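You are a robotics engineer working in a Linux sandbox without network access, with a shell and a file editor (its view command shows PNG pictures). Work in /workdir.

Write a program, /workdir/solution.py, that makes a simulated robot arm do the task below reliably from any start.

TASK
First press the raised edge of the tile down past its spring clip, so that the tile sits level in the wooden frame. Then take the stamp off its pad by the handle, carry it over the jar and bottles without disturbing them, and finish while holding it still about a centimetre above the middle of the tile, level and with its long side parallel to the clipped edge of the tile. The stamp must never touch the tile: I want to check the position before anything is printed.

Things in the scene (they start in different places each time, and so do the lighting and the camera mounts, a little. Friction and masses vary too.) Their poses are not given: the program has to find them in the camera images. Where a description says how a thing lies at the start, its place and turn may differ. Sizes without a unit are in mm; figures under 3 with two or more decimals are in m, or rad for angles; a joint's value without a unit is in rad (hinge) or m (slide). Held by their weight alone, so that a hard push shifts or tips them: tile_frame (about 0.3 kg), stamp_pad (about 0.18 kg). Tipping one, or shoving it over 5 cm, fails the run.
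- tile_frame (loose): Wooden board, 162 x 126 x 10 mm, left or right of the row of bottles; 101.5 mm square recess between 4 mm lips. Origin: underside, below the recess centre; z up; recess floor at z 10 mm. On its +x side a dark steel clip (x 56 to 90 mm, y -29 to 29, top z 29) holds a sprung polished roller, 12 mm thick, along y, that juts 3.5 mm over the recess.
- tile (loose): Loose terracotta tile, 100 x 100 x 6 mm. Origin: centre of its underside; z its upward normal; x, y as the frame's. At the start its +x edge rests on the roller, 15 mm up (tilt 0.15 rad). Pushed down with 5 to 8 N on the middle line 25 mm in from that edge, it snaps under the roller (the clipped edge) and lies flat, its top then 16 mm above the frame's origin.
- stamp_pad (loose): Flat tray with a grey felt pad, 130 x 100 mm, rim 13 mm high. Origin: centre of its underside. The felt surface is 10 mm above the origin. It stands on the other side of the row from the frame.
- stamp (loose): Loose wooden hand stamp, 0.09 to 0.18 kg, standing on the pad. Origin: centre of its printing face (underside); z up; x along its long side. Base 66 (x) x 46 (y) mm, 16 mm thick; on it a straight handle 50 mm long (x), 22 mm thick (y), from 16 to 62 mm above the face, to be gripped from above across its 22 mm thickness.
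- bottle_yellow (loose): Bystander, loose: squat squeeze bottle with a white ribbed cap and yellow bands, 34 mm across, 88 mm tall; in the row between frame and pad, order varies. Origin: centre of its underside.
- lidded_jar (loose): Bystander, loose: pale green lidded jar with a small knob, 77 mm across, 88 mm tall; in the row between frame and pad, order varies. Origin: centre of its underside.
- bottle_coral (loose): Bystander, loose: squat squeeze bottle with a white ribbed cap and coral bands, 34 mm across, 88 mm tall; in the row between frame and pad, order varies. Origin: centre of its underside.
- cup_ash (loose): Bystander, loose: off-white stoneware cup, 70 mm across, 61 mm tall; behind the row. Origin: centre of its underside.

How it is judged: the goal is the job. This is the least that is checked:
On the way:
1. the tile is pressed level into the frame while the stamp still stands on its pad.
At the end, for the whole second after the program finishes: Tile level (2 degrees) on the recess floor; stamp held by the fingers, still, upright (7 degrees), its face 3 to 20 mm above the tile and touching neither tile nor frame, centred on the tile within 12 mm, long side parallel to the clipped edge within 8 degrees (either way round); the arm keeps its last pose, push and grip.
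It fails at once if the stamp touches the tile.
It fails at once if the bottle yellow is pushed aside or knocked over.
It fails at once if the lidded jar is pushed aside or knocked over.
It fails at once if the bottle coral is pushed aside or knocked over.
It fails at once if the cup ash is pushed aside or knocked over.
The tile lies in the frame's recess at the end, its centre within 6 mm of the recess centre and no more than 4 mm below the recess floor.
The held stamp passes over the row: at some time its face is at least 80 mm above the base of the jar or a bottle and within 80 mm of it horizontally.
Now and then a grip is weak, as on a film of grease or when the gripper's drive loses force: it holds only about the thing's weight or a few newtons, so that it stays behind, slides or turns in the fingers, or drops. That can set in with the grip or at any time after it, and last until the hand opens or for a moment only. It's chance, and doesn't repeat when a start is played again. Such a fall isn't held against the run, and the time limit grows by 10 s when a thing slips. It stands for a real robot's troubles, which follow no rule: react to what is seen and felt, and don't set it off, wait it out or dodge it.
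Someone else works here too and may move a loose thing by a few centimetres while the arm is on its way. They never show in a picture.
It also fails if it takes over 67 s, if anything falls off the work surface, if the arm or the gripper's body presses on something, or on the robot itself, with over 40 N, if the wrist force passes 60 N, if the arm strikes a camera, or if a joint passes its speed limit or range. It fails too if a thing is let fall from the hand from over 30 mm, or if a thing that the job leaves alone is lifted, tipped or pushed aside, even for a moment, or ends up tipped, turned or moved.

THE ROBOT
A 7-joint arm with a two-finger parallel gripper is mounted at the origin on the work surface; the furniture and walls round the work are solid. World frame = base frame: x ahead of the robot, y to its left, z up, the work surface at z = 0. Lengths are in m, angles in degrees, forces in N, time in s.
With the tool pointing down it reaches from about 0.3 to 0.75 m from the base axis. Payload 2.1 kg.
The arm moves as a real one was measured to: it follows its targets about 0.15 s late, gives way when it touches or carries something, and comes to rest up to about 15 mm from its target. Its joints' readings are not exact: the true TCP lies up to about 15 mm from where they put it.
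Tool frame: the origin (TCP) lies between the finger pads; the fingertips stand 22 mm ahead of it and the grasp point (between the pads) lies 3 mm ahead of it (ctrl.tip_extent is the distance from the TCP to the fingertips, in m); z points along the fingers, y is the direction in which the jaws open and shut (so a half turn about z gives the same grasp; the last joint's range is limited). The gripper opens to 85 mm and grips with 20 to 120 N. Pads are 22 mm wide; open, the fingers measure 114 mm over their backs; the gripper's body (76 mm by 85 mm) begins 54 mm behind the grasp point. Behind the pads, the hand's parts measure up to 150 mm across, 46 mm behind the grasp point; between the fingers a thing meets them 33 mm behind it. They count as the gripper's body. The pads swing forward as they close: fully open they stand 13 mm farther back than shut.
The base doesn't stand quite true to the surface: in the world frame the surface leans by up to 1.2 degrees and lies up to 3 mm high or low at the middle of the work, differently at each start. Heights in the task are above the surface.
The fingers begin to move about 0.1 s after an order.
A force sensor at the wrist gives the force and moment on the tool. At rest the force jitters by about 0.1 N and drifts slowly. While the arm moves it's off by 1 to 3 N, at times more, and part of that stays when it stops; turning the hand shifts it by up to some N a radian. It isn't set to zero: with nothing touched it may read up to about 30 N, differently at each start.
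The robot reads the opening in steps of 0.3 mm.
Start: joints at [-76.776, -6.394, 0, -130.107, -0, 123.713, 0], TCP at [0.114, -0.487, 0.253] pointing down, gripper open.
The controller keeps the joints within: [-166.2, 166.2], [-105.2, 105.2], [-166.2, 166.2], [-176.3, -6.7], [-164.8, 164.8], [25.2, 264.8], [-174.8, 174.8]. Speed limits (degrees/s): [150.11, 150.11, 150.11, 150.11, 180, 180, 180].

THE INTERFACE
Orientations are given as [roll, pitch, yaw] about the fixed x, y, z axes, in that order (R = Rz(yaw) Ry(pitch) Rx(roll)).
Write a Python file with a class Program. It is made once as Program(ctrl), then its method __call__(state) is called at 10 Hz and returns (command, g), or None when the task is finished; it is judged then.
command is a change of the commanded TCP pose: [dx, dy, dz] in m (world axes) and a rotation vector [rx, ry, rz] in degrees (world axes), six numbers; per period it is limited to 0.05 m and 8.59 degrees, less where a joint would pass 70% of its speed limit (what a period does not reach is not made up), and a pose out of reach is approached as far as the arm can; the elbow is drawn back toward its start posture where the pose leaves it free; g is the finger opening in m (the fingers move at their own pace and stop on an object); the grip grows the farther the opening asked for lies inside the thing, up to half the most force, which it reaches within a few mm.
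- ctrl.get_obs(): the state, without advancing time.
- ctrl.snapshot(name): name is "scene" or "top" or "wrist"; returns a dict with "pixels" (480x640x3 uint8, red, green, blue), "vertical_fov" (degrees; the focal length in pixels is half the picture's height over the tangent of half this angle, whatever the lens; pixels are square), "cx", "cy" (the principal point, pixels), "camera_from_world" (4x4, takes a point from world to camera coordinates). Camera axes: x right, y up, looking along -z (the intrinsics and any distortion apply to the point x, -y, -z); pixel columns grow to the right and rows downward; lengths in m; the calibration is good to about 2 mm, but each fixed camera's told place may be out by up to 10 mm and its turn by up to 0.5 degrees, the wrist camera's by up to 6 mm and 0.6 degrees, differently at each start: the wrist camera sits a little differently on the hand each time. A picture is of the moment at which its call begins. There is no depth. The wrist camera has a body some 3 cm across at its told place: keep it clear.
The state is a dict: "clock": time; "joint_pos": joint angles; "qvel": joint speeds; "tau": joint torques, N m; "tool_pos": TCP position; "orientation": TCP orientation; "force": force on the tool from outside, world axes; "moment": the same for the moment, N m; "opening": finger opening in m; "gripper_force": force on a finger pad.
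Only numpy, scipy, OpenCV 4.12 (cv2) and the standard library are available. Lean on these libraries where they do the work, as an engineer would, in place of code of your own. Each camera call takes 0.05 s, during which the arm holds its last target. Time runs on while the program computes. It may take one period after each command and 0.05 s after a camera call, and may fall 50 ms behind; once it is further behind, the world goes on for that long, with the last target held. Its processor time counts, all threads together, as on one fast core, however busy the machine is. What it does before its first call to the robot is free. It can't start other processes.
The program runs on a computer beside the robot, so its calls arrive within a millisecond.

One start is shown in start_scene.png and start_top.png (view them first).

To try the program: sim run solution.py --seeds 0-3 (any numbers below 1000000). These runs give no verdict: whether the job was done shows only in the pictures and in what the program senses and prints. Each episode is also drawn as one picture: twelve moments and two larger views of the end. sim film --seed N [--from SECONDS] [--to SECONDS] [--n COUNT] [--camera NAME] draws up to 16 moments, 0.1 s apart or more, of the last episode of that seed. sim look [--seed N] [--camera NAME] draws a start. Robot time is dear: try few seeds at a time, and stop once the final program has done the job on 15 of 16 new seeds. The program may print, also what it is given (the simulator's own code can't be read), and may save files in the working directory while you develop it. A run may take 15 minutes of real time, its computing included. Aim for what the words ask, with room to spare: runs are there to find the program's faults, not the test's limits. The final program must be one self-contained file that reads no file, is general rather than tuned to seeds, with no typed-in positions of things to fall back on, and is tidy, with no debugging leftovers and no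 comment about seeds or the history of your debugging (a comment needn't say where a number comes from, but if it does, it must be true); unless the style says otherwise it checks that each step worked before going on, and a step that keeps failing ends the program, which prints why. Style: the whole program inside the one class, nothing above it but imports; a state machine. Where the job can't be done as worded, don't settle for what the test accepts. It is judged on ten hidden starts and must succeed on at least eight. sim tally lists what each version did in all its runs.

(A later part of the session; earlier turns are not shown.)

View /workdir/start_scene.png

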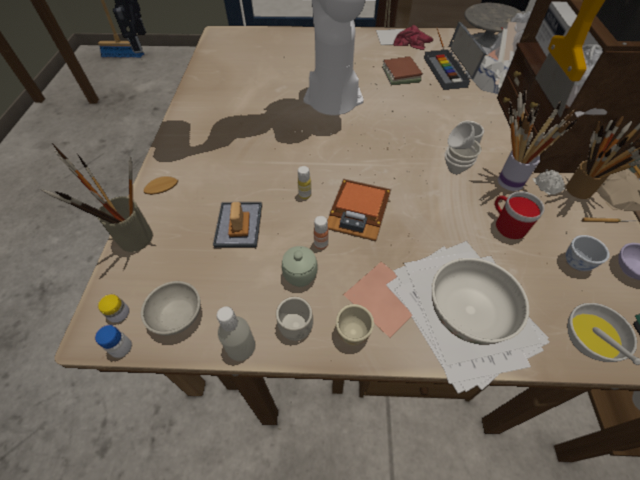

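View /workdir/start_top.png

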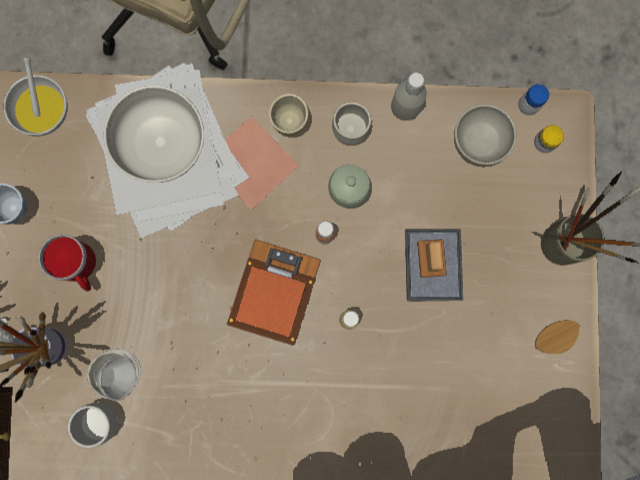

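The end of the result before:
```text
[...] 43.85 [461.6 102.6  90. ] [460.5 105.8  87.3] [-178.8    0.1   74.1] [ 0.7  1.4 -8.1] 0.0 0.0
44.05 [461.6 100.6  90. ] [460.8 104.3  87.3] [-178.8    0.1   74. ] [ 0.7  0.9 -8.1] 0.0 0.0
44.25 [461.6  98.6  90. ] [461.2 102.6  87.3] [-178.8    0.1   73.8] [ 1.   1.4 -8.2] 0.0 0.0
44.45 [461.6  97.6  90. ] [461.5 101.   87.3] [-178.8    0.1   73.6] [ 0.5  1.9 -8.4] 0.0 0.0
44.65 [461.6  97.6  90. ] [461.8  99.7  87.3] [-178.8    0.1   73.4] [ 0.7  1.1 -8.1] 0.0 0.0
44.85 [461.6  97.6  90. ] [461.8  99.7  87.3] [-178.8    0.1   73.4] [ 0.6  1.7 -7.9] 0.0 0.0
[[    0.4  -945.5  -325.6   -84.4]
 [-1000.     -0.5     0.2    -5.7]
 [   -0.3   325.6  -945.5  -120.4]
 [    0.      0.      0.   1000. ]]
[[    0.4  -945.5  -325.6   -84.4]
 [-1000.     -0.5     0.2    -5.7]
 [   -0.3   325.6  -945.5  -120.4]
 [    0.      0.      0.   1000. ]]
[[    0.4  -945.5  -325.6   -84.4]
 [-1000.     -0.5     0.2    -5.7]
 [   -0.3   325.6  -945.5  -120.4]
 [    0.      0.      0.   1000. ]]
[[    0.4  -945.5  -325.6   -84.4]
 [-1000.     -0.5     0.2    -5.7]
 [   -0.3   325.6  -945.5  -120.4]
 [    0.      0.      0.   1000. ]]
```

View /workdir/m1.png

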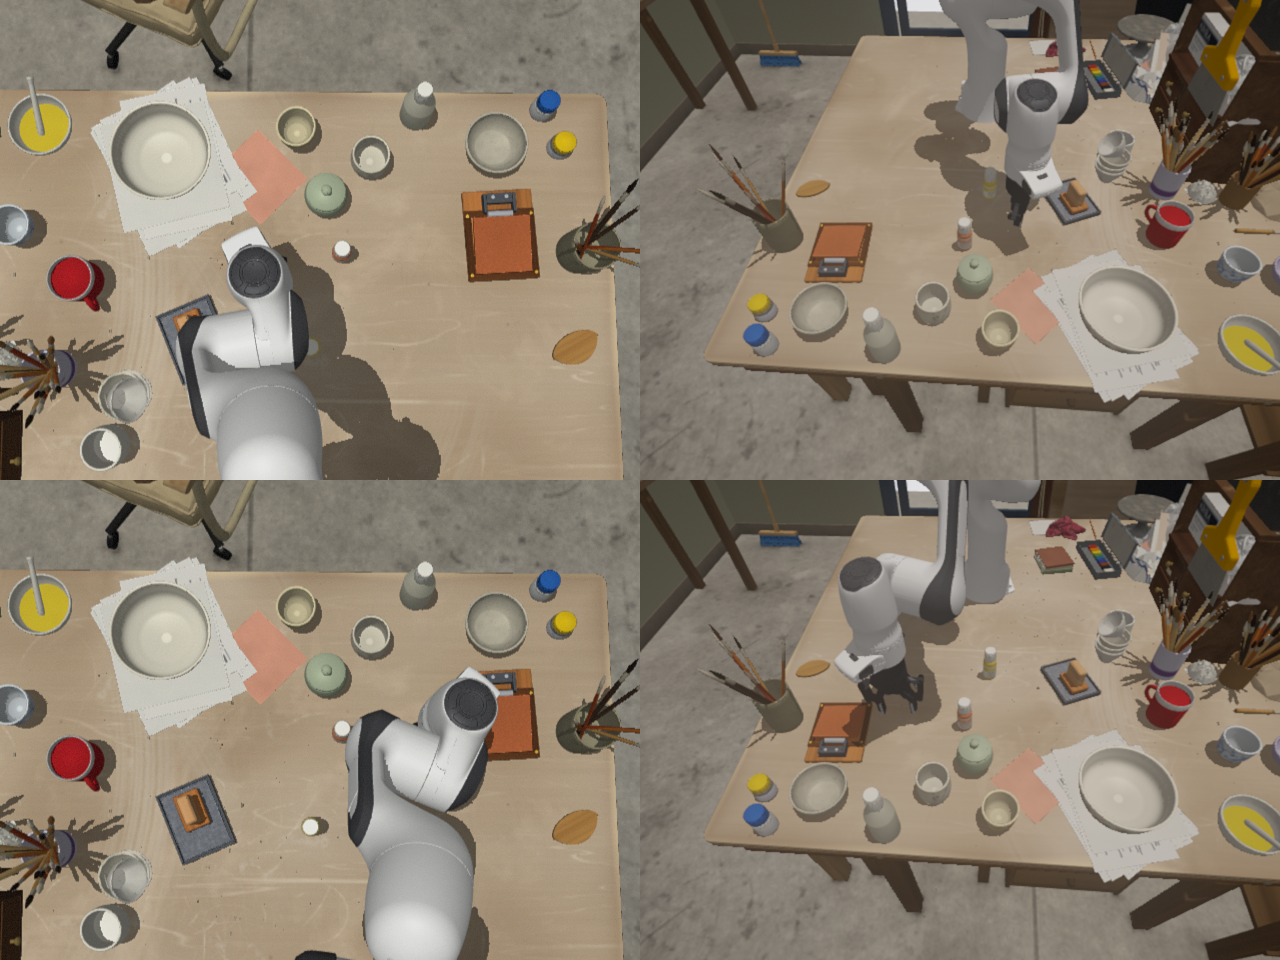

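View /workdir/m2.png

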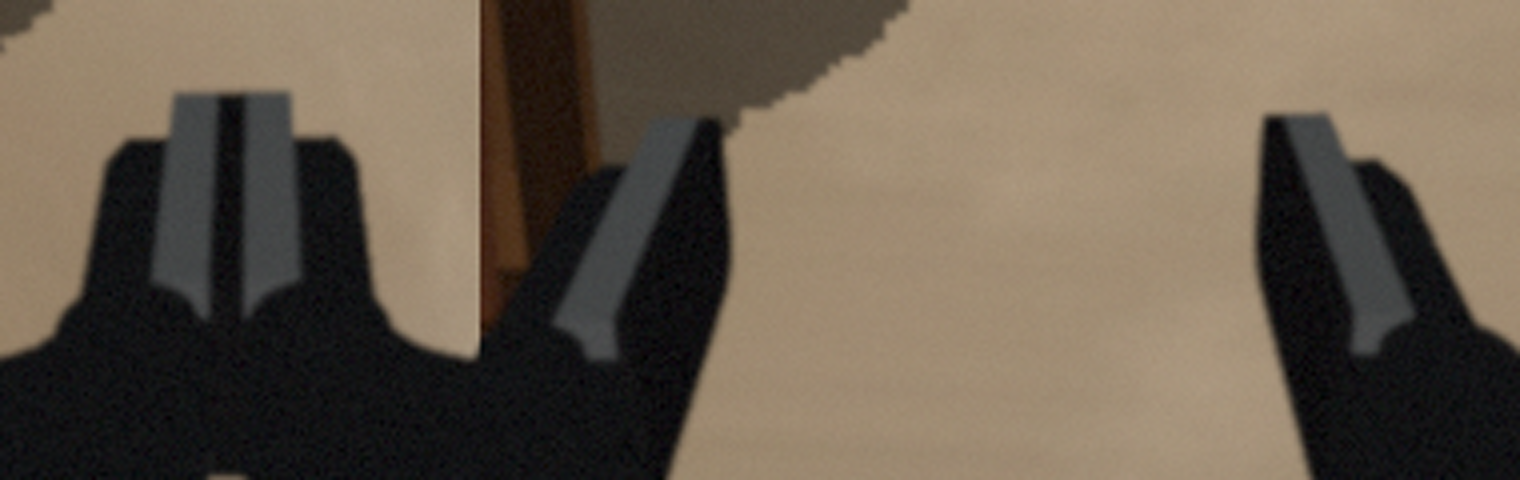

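```bash
cd /workdir; cat > lines.py <<'E'
import pickle,cv2,numpy as np,glob
from scipy.optimize import minimize_scalar
from scipy.ndimage import gaussian_filter
out=[]
for fn in sorted(glob.glob('d/start*')):
    D=pickle.load(open(fn,'rb'))
    w=D['wrist'];I=w['pixels'].astype(float);f=240/np.tan(np.radians(w['vertical_fov']/2))
    c=gaussian_filter(I[...,0]-I[...,2],1.5);g=-np.gradient(c,axis=0)
    P=[]
    for u in range(4,636,4):
        v0=int(182+u*123/640);v=v0-25+np.argmax(g[v0-25:v0+30,u]);a,b,d=g[v-1:v+2,u];P.append((u,v+.5*(a-d)/(a-2*b+d)))
    P=np.array(P);K=np.array([[f,0,w['cx']],[0,f,w['cy']],[0,0,1]])
    for k in (0,-.02,-.04,-.06,-.08,-.1,-.12):
        Q=cv2.undistortPoints(P[:,None],K,np.array([k,0,0,0.]))[:,0]*f
        r=Q[:,1]-np.polyval(np.polyfit(*Q.T,1),Q[:,0]);print(k,np.median(abs(r)).round(2),end='; ')
    print()
    im=w['pixels'][...,::-1].copy();cv2.line(im,tuple(P[0].astype(int)),tuple(P[-1].astype(int)),(0,255,0));out.append(im)
cv2.imwrite('m1.png',cv2.resize(np.hstack(out),None,fx=1.5,fy=1.5))
E
python3 lines.py
```

View /workdir/m1.png

```text
0 0.19; -0.02 0.19; -0.04 0.19; -0.06 0.19; -0.08 0.19; -0.1 0.19; -0.12 0.19; 
0 0.05; -0.02 0.05; -0.04 0.05; -0.06 0.06; -0.08 0.06; -0.1 0.07; -0.12 0.08;
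```

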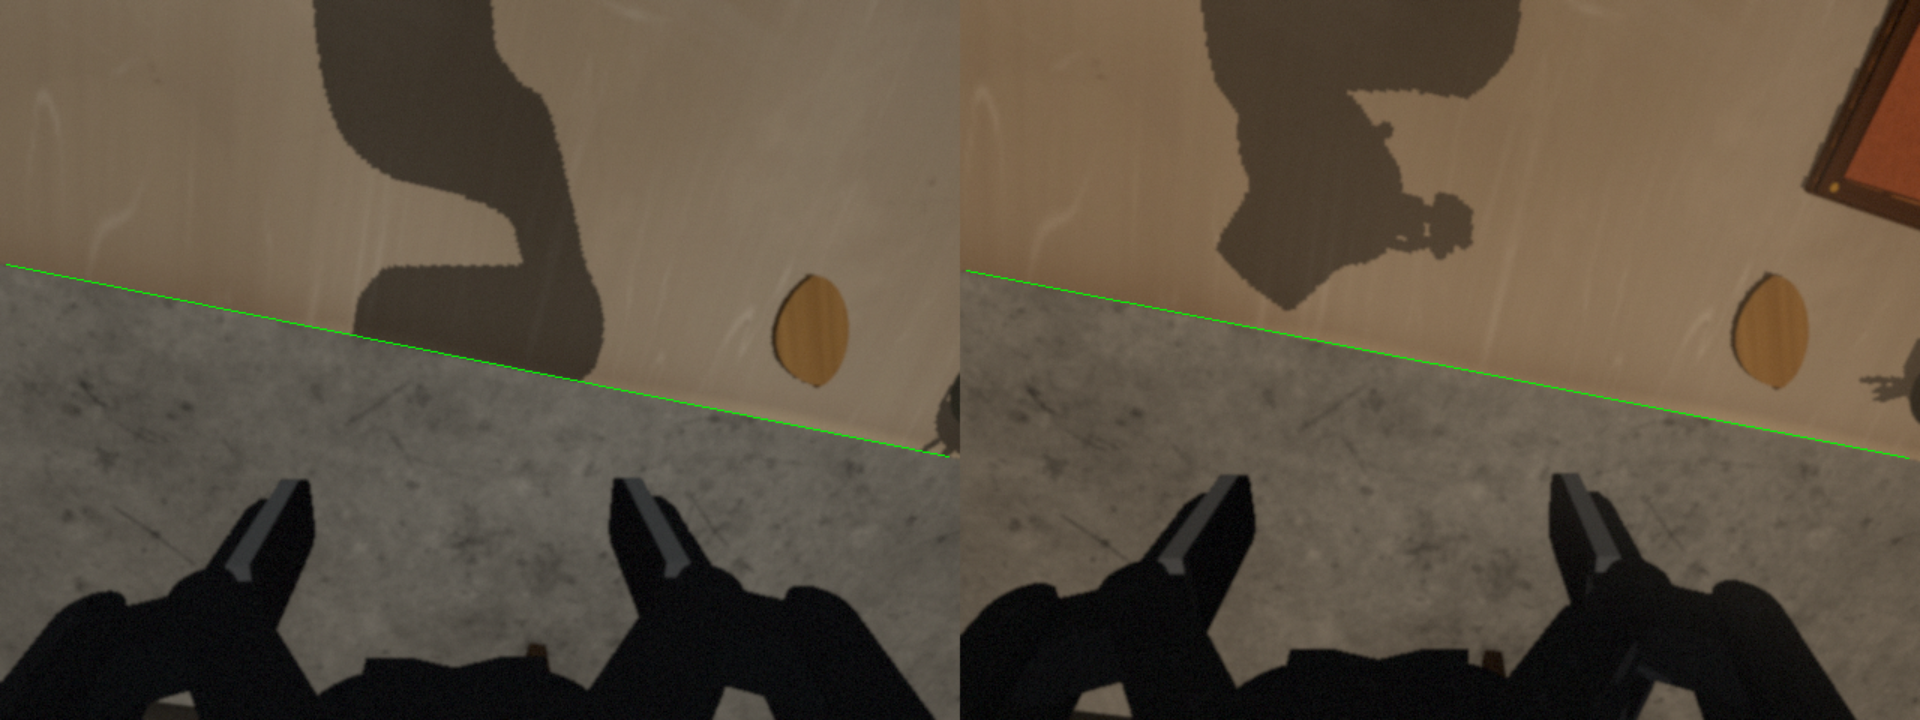

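```bash
cd /workdir; cat > feat.py <<'E'
import cv2,numpy as np,pickle
def feat(rgb):
    L=np.log(cv2.GaussianBlur(rgb.astype(np.float32),(0,0),.7)+3)
    F=np.dstack([L[...,0]-L[...,1],L[...,1]-L[...,2],L.mean(2)])
    return F-np.median(F[::4,::4].reshape(-1,3),0)
rows=[]
ims=[cv2.imread(f'pics/look_{i}.png')[130:400,100:570,::-1] for i in (12,21,24,28,29)]
log,pics=pickle.load(open('d/p1.pkl','rb'))
ims+=[pics[0][2]['wrist']['pixels'][150:420,:470],pics[1][2]['wrist']['pixels'][180:450,100:570]]
for im in ims:
    F=feat(im)
    rows.append(np.hstack([im[...,::-1]]+[cv2.applyColorMap(np.clip(x*130+90,0,255).astype(np.uint8),cv2.COLORMAP_TURBO) for x in (F[...,0],F[...,1],F[...,0]+F[...,1])]))
cv2.imwrite('m1.png',np.vstack(rows))
E
python3 feat.py
```

View /workdir/m1.png

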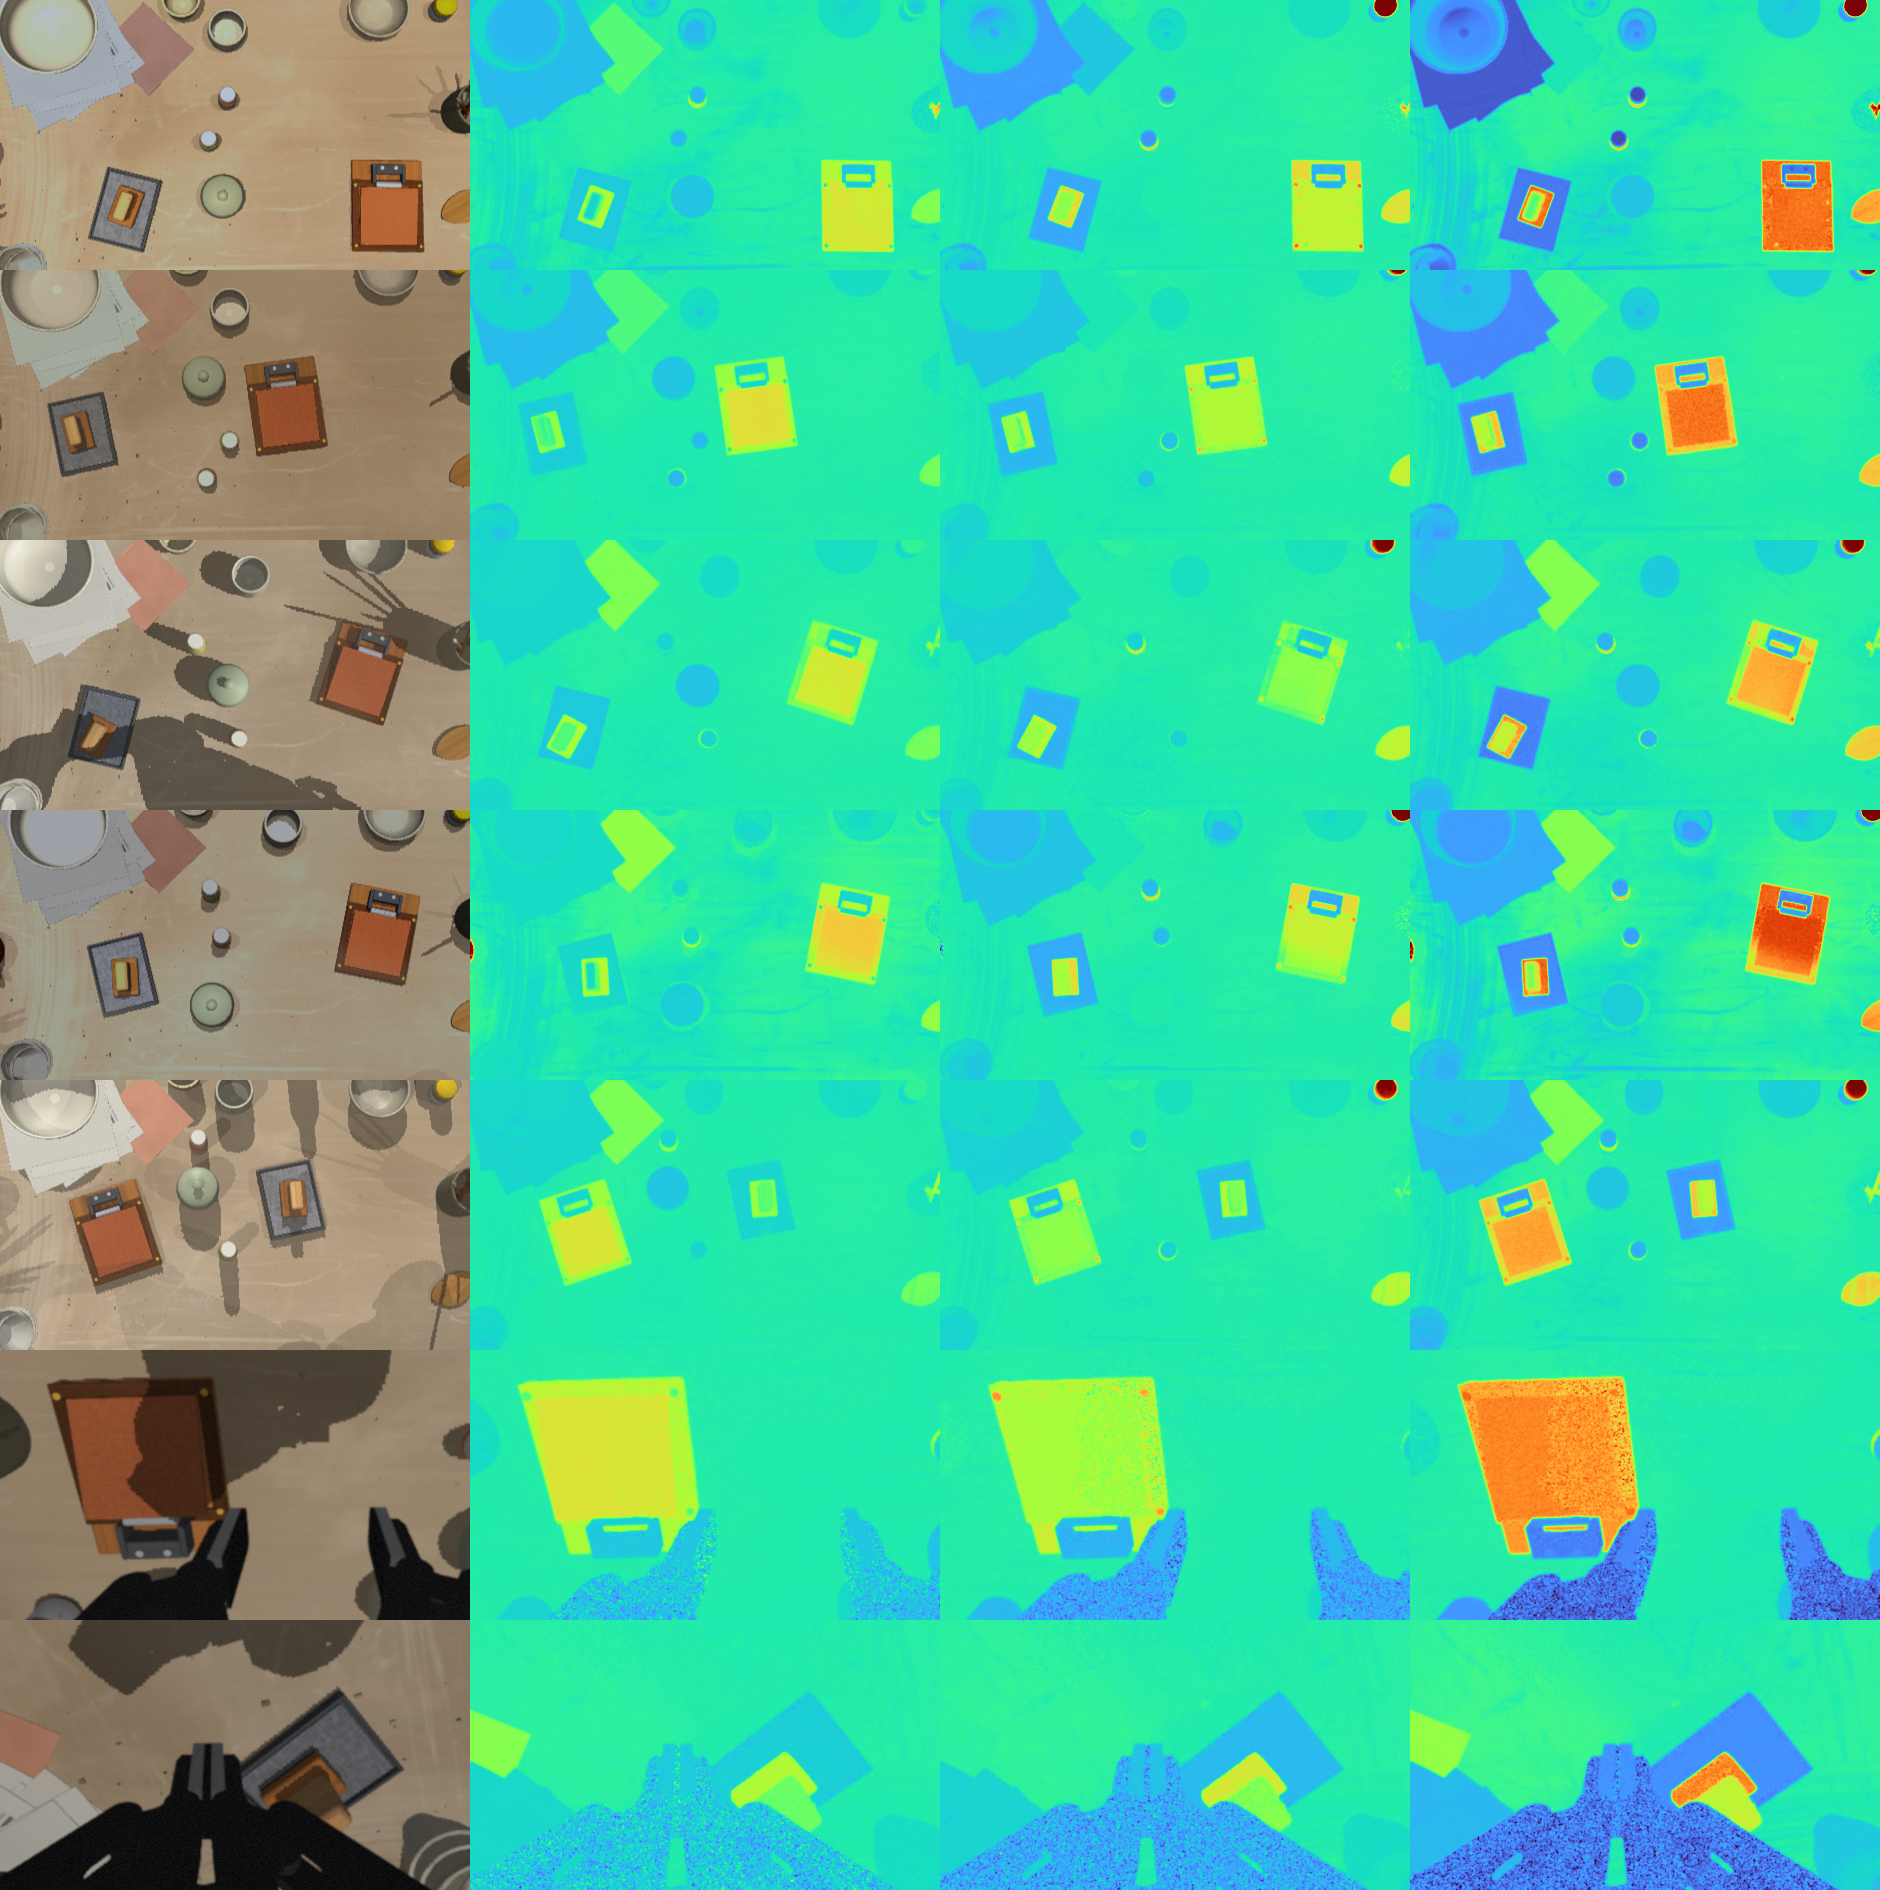

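```bash
cd /workdir; cat > vis.py <<'E'
import cv2,numpy as np
def view(s):
    f=240/np.tan(np.radians(s['vertical_fov']/2))
    K=np.array([[f,0,s['cx']],[0,f,s['cy']],[0,0,1]])
    L=np.log(cv2.GaussianBlur(s['pixels'].astype(np.float32),(0,0),.7)+3)
    w=L[...,0]-L[...,2]; r=L[...,0]-L[...,1]
    return dict(P=K@np.diag([1,-1,-1])@s['camera_from_world'][:3],warm=w-np.median(w[:300:4,::4]),red=r-np.median(r[::4,::4]),rgb=s['pixels'])
def proj(v,X):
    q=np.asarray(X)@v['P'][:,:3].T+v['P'][:,3]; return q[...,:2]/q[...,2:]
C=.003
def plan(v,ch,lo,hi,z):
    H=v['P']@np.array([[C,0,lo[0]],[0,C,lo[1]],[0,0,z],[0,0,1]])
    return cv2.warpPerspective(cv2.GaussianBlur(v[ch],(0,0),.8),H,tuple(int(x) for x in (np.array(hi)-lo)/C),flags=cv2.INTER_LINEAR|cv2.WARP_INVERSE_MAP)
def box(x,y,cx,hx,hy): return np.clip(.5+np.minimum(hx-abs(x-cx),hy-abs(y))/C,0,1)
def disc(x,y,r): return np.clip(.5+(r-np.hypot(x,y))/C,0,1)
PAT=dict(frame=(.125,.012,'warm',lambda x,y:box(x,y,.018,.081,.063)-1.2*box(x,y,.07,.02,.029)),
 stamp=(.042,.026,'warm',lambda x,y:box(x,y,0,.033,.023)-.3*box(x,y,0,.025,.011)),
 jar=(.051,.045,'red',lambda x,y:-disc(x,y,.0375)),
 cap=(.021,.086,'warm',lambda x,y:-disc(x,y,.0125)))
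def search(v,name,lo,hi,yaws,n=1):
    h,z,ch,fn=PAT[name]; k=round(h/C); lo=np.array(lo);hi=np.array(hi)
    im=np.clip(plan(v,ch,lo-k*C,hi+k*C,z),-.6,.9)
    Y,X=np.mgrid[-k:k+1,-k:k+1]*C
    S=[]
    for a in np.radians(yaws):
        t=fn(X*np.cos(a)+Y*np.sin(a),-X*np.sin(a)+Y*np.cos(a)).astype(np.float32)
        S.append(cv2.matchTemplate(im,t,cv2.TM_CCOEFF_NORMED))
    S=np.array(S);out=[]
    for _ in range(n):
        a,j,i=np.unravel_index(S.argmax(),S.shape); p=im[j:j+2*k+1,i:i+2*k+1]; out.append((S[a,j,i],np.r_[lo+C*np.array([i,j]),z],yaws[a],p.std(),np.percentile(p,20)));S[:,max(0,j-12):j+12,max(0,i-12):i+12]=-1
    return out
E
cat > t1.py <<'E'
from vis import *
import pickle,time
D=pickle.load(open('d/start_4461.pkl','rb'))['top']
O=[]
for i in range(5,35):
    D['pixels']=cv2.imread(f'pics/look_{i}.png')[...,::-1]; v=view(D); im=D['pixels'][...,::-1].copy();t=time.time();line=''
    for name,yaws,n in (('frame',np.arange(-180,180,10),2),('stamp',np.arange(-90,90,10),2),('jar',[0],2),('cap',[0],3)):
        r=search(v,name,(.28,-.4),(.75,.4),yaws,n); line+=name+' '+' '.join('%.2f/%.2f/%.2f'%(x[0],x[3],x[4]) for x in r)+' | '
        for x in r[:-1]:
            a=np.radians(x[2]);p=proj(v,[x[1],x[1]+[.03*np.cos(a),.03*np.sin(a),0]]).astype(int);cv2.line(im,tuple(p[0]),tuple(p[1]),(0,255,0),2);cv2.circle(im,tuple(p[0]),4,(255,0,0),-1)
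    print(line,round(time.time()-t,2));O.append(im[130:420,120:560])
cv2.imwrite('m1.png',cv2.resize(np.vstack([np.hstack(O[i:i+5]) for i in range(0,30,5)]),None,fx=.8,fy=.8))
E
python3 t1.py
```

View /workdir/m1.png

```text
frame 0.92/0.36/0.02 0.68/0.35/0.03 | stamp 0.95/0.44/-0.34 0.58/0.35/0.03 | jar 0.98/0.08/-0.17 0.96/0.04/-0.08 | cap 0.84/0.13/-0.19 0.81/0.14/-0.18 0.68/0.01/-0.03 |  0.05
frame 0.94/0.35/0.03 0.70/0.35/0.03 | stamp 0.93/0.43/-0.34 0.58/0.13/-0.22 | jar 0.97/0.09/-0.17 0.95/0.04/-0.08 | cap 0.88/0.09/-0.16 0.85/0.14/-0.18 0.78/0.03/-0.20 |  0.05
frame 0.93/0.34/0.01 0.71/0.34/0.01 | stamp 0.90/0.39/-0.33 0.58/0.14/0.00 | jar 0.97/0.09/-0.17 0.94/0.04/-0.08 | cap 0.90/0.11/-0.17 0.75/0.16/-0.18 0.69/0.01/0.01 |  0.05
frame 0.91/0.37/0.04 0.71/0.39/0.00 | stamp 0.93/0.42/-0.26 0.58/0.32/0.12 | jar 0.96/0.09/-0.17 0.92/0.06/-0.10 | cap 0.93/0.15/-0.21 0.92/0.17/-0.21 0.76/0.04/0.03 |  0.05
frame 0.91/0.34/0.10 0.68/0.34/0.10 | stamp 0.92/0.43/-0.29 0.61/0.04/0.01 | jar 0.96/0.08/-0.15 0.88/0.07/-0.10 | cap 0.93/0.17/-0.27 0.87/0.01/-0.07 0.83/0.24/-0.29 |  0.05
frame 0.92/0.29/0.04 0.68/0.30/0.04 | stamp 0.94/0.35/-0.31 0.68/0.27/0.02 | jar 0.96/0.07/-0.16 0.90/0.04/-0.08 | cap 0.95/0.13/-0.21 0.87/0.16/-0.23 0.70/0.01/0.01 |  0.05
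frame 0.94/0.38/-0.01 0.69/0.39/-0.00 | stamp 0.95/0.47/-0.37 0.77/0.31/0.02 | jar 0.98/0.08/-0.17 0.95/0.04/-0.08 | cap 0.95/0.13/-0.25 0.84/0.19/-0.27 0.78/0.02/-0.23 |  0.05
frame 0.91/0.35/0.07 0.68/0.35/0.07 | stamp 0.93/0.44/-0.33 0.59/0.12/-0.40 | jar 0.93/0.06/-0.15 0.86/0.07/-0.10 | cap 0.92/0.25/-0.34 0.90/0.25/-0.36 0.82/0.04/-0.01 |  0.05
frame 0.95/0.36/0.01 0.71/0.36/0.02 | stamp 0.94/0.44/-0.34 0.68/0.02/-0.02 | jar 0.98/0.08/-0.17 0.91/0.05/-0.08 | cap 0.86/0.18/-0.27 0.85/0.19/-0.26 0.71/0.04/-0.20 |  0.05
frame 0.92/0.30/0.02 0.69/0.30/0.04 | stamp 0.95/0.38/-0.32 0.83/0.29/0.03 | jar 0.98/0.07/-0.16 0.94/0.04/-0.08 | cap 0.83/0.13/-0.15 0.81/0.13/-0.16 0.75/0.01/-0.14 |  0.05
frame 0.95/0.36/0.05 0.70/0.37/0.05 | stamp 0.95/0.43/-0.29 0.58/0.14/0.06 | jar 0.98/0.08/-0.17 0.95/0.04/-0.08 | cap 0.84/0.11/-0.11 0.79/0.15/-0.14 0.63/0.01/0.02 |  0.05
frame 0.92/0.34/0.04 0.69/0.34/0.04 | stamp 0.91/0.41/-0.31 0.80/0.30/0.03 | jar 0.97/0.08/-0.17 0.92/0.04/-0.08 | cap 0.92/0.12/-0.23 0.80/0.19/-0.22 0.69/0.04/-0.23 |  0.05
frame 0.95/0.30/0.02 0.70/0.31/0.02 | stamp 0.94/0.39/-0.35 0.65/0.01/0.03 | jar 0.98/0.08/-0.16 0.95/0.04/-0.07 | cap 0.91/0.10/-0.18 0.83/0.13/-0.18 0.67/0.01/0.04 |  0.05
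frame 0.94/0.36/0.03 0.69/0.36/0.03 | stamp 0.95/0.43/-0.33 0.67/0.02/-0.01 | jar 0.99/0.08/-0.17 0.95/0.04/-0.08 | cap 0.88/0.12/-0.19 0.82/0.01/-0.18 0.74/0.17/-0.18 |  0.05
frame 0.92/0.30/0.05 0.66/0.30/0.05 | stamp 0.94/0.33/-0.27 0.64/0.15/-0.27 | jar 0.97/0.08/-0.15 0.89/0.05/-0.09 | cap 0.93/0.16/-0.24 0.91/0.13/-0.24 0.88/0.01/-0.11 |  0.05
frame 0.94/0.37/-0.01 0.70/0.39/-0.02 | stamp 0.94/0.44/-0.35 0.59/0.01/0.03 | jar 0.98/0.08/-0.17 0.91/0.05/-0.09 | cap 0.94/0.14/-0.27 0.83/0.21/-0.28 0.67/0.04/-0.28 |  0.05
frame 0.92/0.32/0.02 0.68/0.32/0.02 | stamp 0.95/0.34/-0.33 0.65/0.01/0.04 | jar 0.98/0.08/-0.16 0.93/0.04/-0.07 | cap 0.96/0.15/-0.26 0.96/0.14/-0.29 0.75/0.03/-0.24 |  0.05
frame 0.91/0.36/0.03 0.67/0.36/0.03 | stamp 0.93/0.41/-0.34 0.59/0.01/0.03 | jar 0.95/0.04/-0.08 0.88/0.11/-0.17 | cap 0.88/0.10/-0.17 0.78/0.14/-0.18 0.66/0.01/0.01 |  0.05
frame 0.93/0.36/0.05 0.70/0.36/0.05 | stamp 0.92/0.38/-0.30 0.70/0.02/-0.00 | jar 0.97/0.08/-0.16 0.87/0.04/-0.08 | cap 0.94/0.13/-0.24 0.82/0.02/-0.17 0.79/0.17/-0.18 |  0.05
frame 0.91/0.25/0.05 0.65/0.24/0.05 | stamp 0.95/0.40/-0.34 0.71/0.26/0.03 | jar 0.99/0.08/-0.17 0.95/0.04/-0.08 | cap 0.91/0.09/-0.13 0.81/0.14/-0.17 0.66/0.00/0.02 |  0.05
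frame 0.93/0.33/0.11 0.70/0.33/0.12 | stamp 0.95/0.33/-0.18 0.83/0.30/0.10 | jar 0.97/0.08/-0.16 0.92/0.03/-0.06 | cap 0.96/0.12/-0.14 0.94/0.14/-0.14 0.74/0.02/-0.10 |  0.05
frame 0.94/0.35/0.08 0.70/0.35/0.08 | stamp 0.92/0.42/-0.30 0.59/0.08/-0.30 | jar 0.96/0.07/-0.17 0.90/0.05/-0.09 | cap 0.94/0.18/-0.24 0.89/0.21/-0.26 0.80/0.01/0.05 |  0.05
frame 0.92/0.34/0.04 0.67/0.34/0.05 | stamp 0.97/0.42/-0.29 0.83/0.29/0.03 | jar 0.98/0.09/-0.17 0.95/0.04/-0.08 | cap 0.88/0.10/-0.13 0.82/0.14/-0.15 0.64/0.02/-0.02 |  0.05
frame 0.92/0.34/0.04 0.71/0.34/0.05 | stamp 0.94/0.42/-0.31 0.61/0.02/0.05 | jar 0.87/0.05/-0.13 0.82/0.04/-0.05 | cap 0.90/0.14/-0.18 0.79/0.03/-0.14 0.78/0.19/-0.21 |  0.05
frame 0.93/0.28/0.01 0.66/0.30/-0.00 | stamp 0.93/0.32/-0.25 0.82/0.23/0.04 | jar 0.98/0.08/-0.15 0.95/0.03/-0.07 | cap 0.91/0.10/-0.13 0.85/0.02/-0.16 0.83/0.13/-0.15 |  0.05
frame 0.91/0.34/-0.01 0.69/0.34/-0.01 | stamp 0.92/0.38/-0.31 0.59/0.01/0.04 | jar 0.97/0.08/-0.16 0.95/0.04/-0.07 | cap 0.93/0.13/-0.20 0.91/0.15/-0.21 0.79/0.03/-0.21 |  0.05
frame 0.94/0.37/0.00 0.72/0.37/-0.00 | stamp 0.92/0.43/-0.36 0.83/0.30/0.03 | jar 0.98/0.08/-0.17 0.94/0.04/-0.08 | cap 0.87/0.17/-0.22 0.84/0.18/-0.23 0.72/0.01/0.03 |  0.05
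frame 0.94/0.35/0.03 0.70/0.36/0.03 | stamp 0.94/0.43/-0.35 0.70/0.30/0.02 | jar 0.99/0.08/-0.17 0.95/0.04/-0.08 | cap 0.86/0.12/-0.19 0.79/0.16/-0.20 0.75/0.02/-0.18 |  0.05
frame 0.93/0.37/0.00 0.70/0.37/0.01 | stamp 0.91/0.43/-0.37 0.57/0.14/0.02 | jar 0.98/0.08/-0.17 0.94/0.04/-0.08 | cap 0.91/0.12/-0.19 0.84/0.12/-0.19 0.72/0.01/0.03 |  0.05
frame 0.91/0.31/-0.01 0.69/0.32/-0.01 | stamp 0.96/0.44/-0.37 0.58/0.14/-0.00 | jar 0.98/0.08/-0.17 0.95/0.04/-0.07 | cap 0.89/0.09/-0.15 0.83/0.14/-0.17 0.65/0.01/-0.03 |  0.05
```

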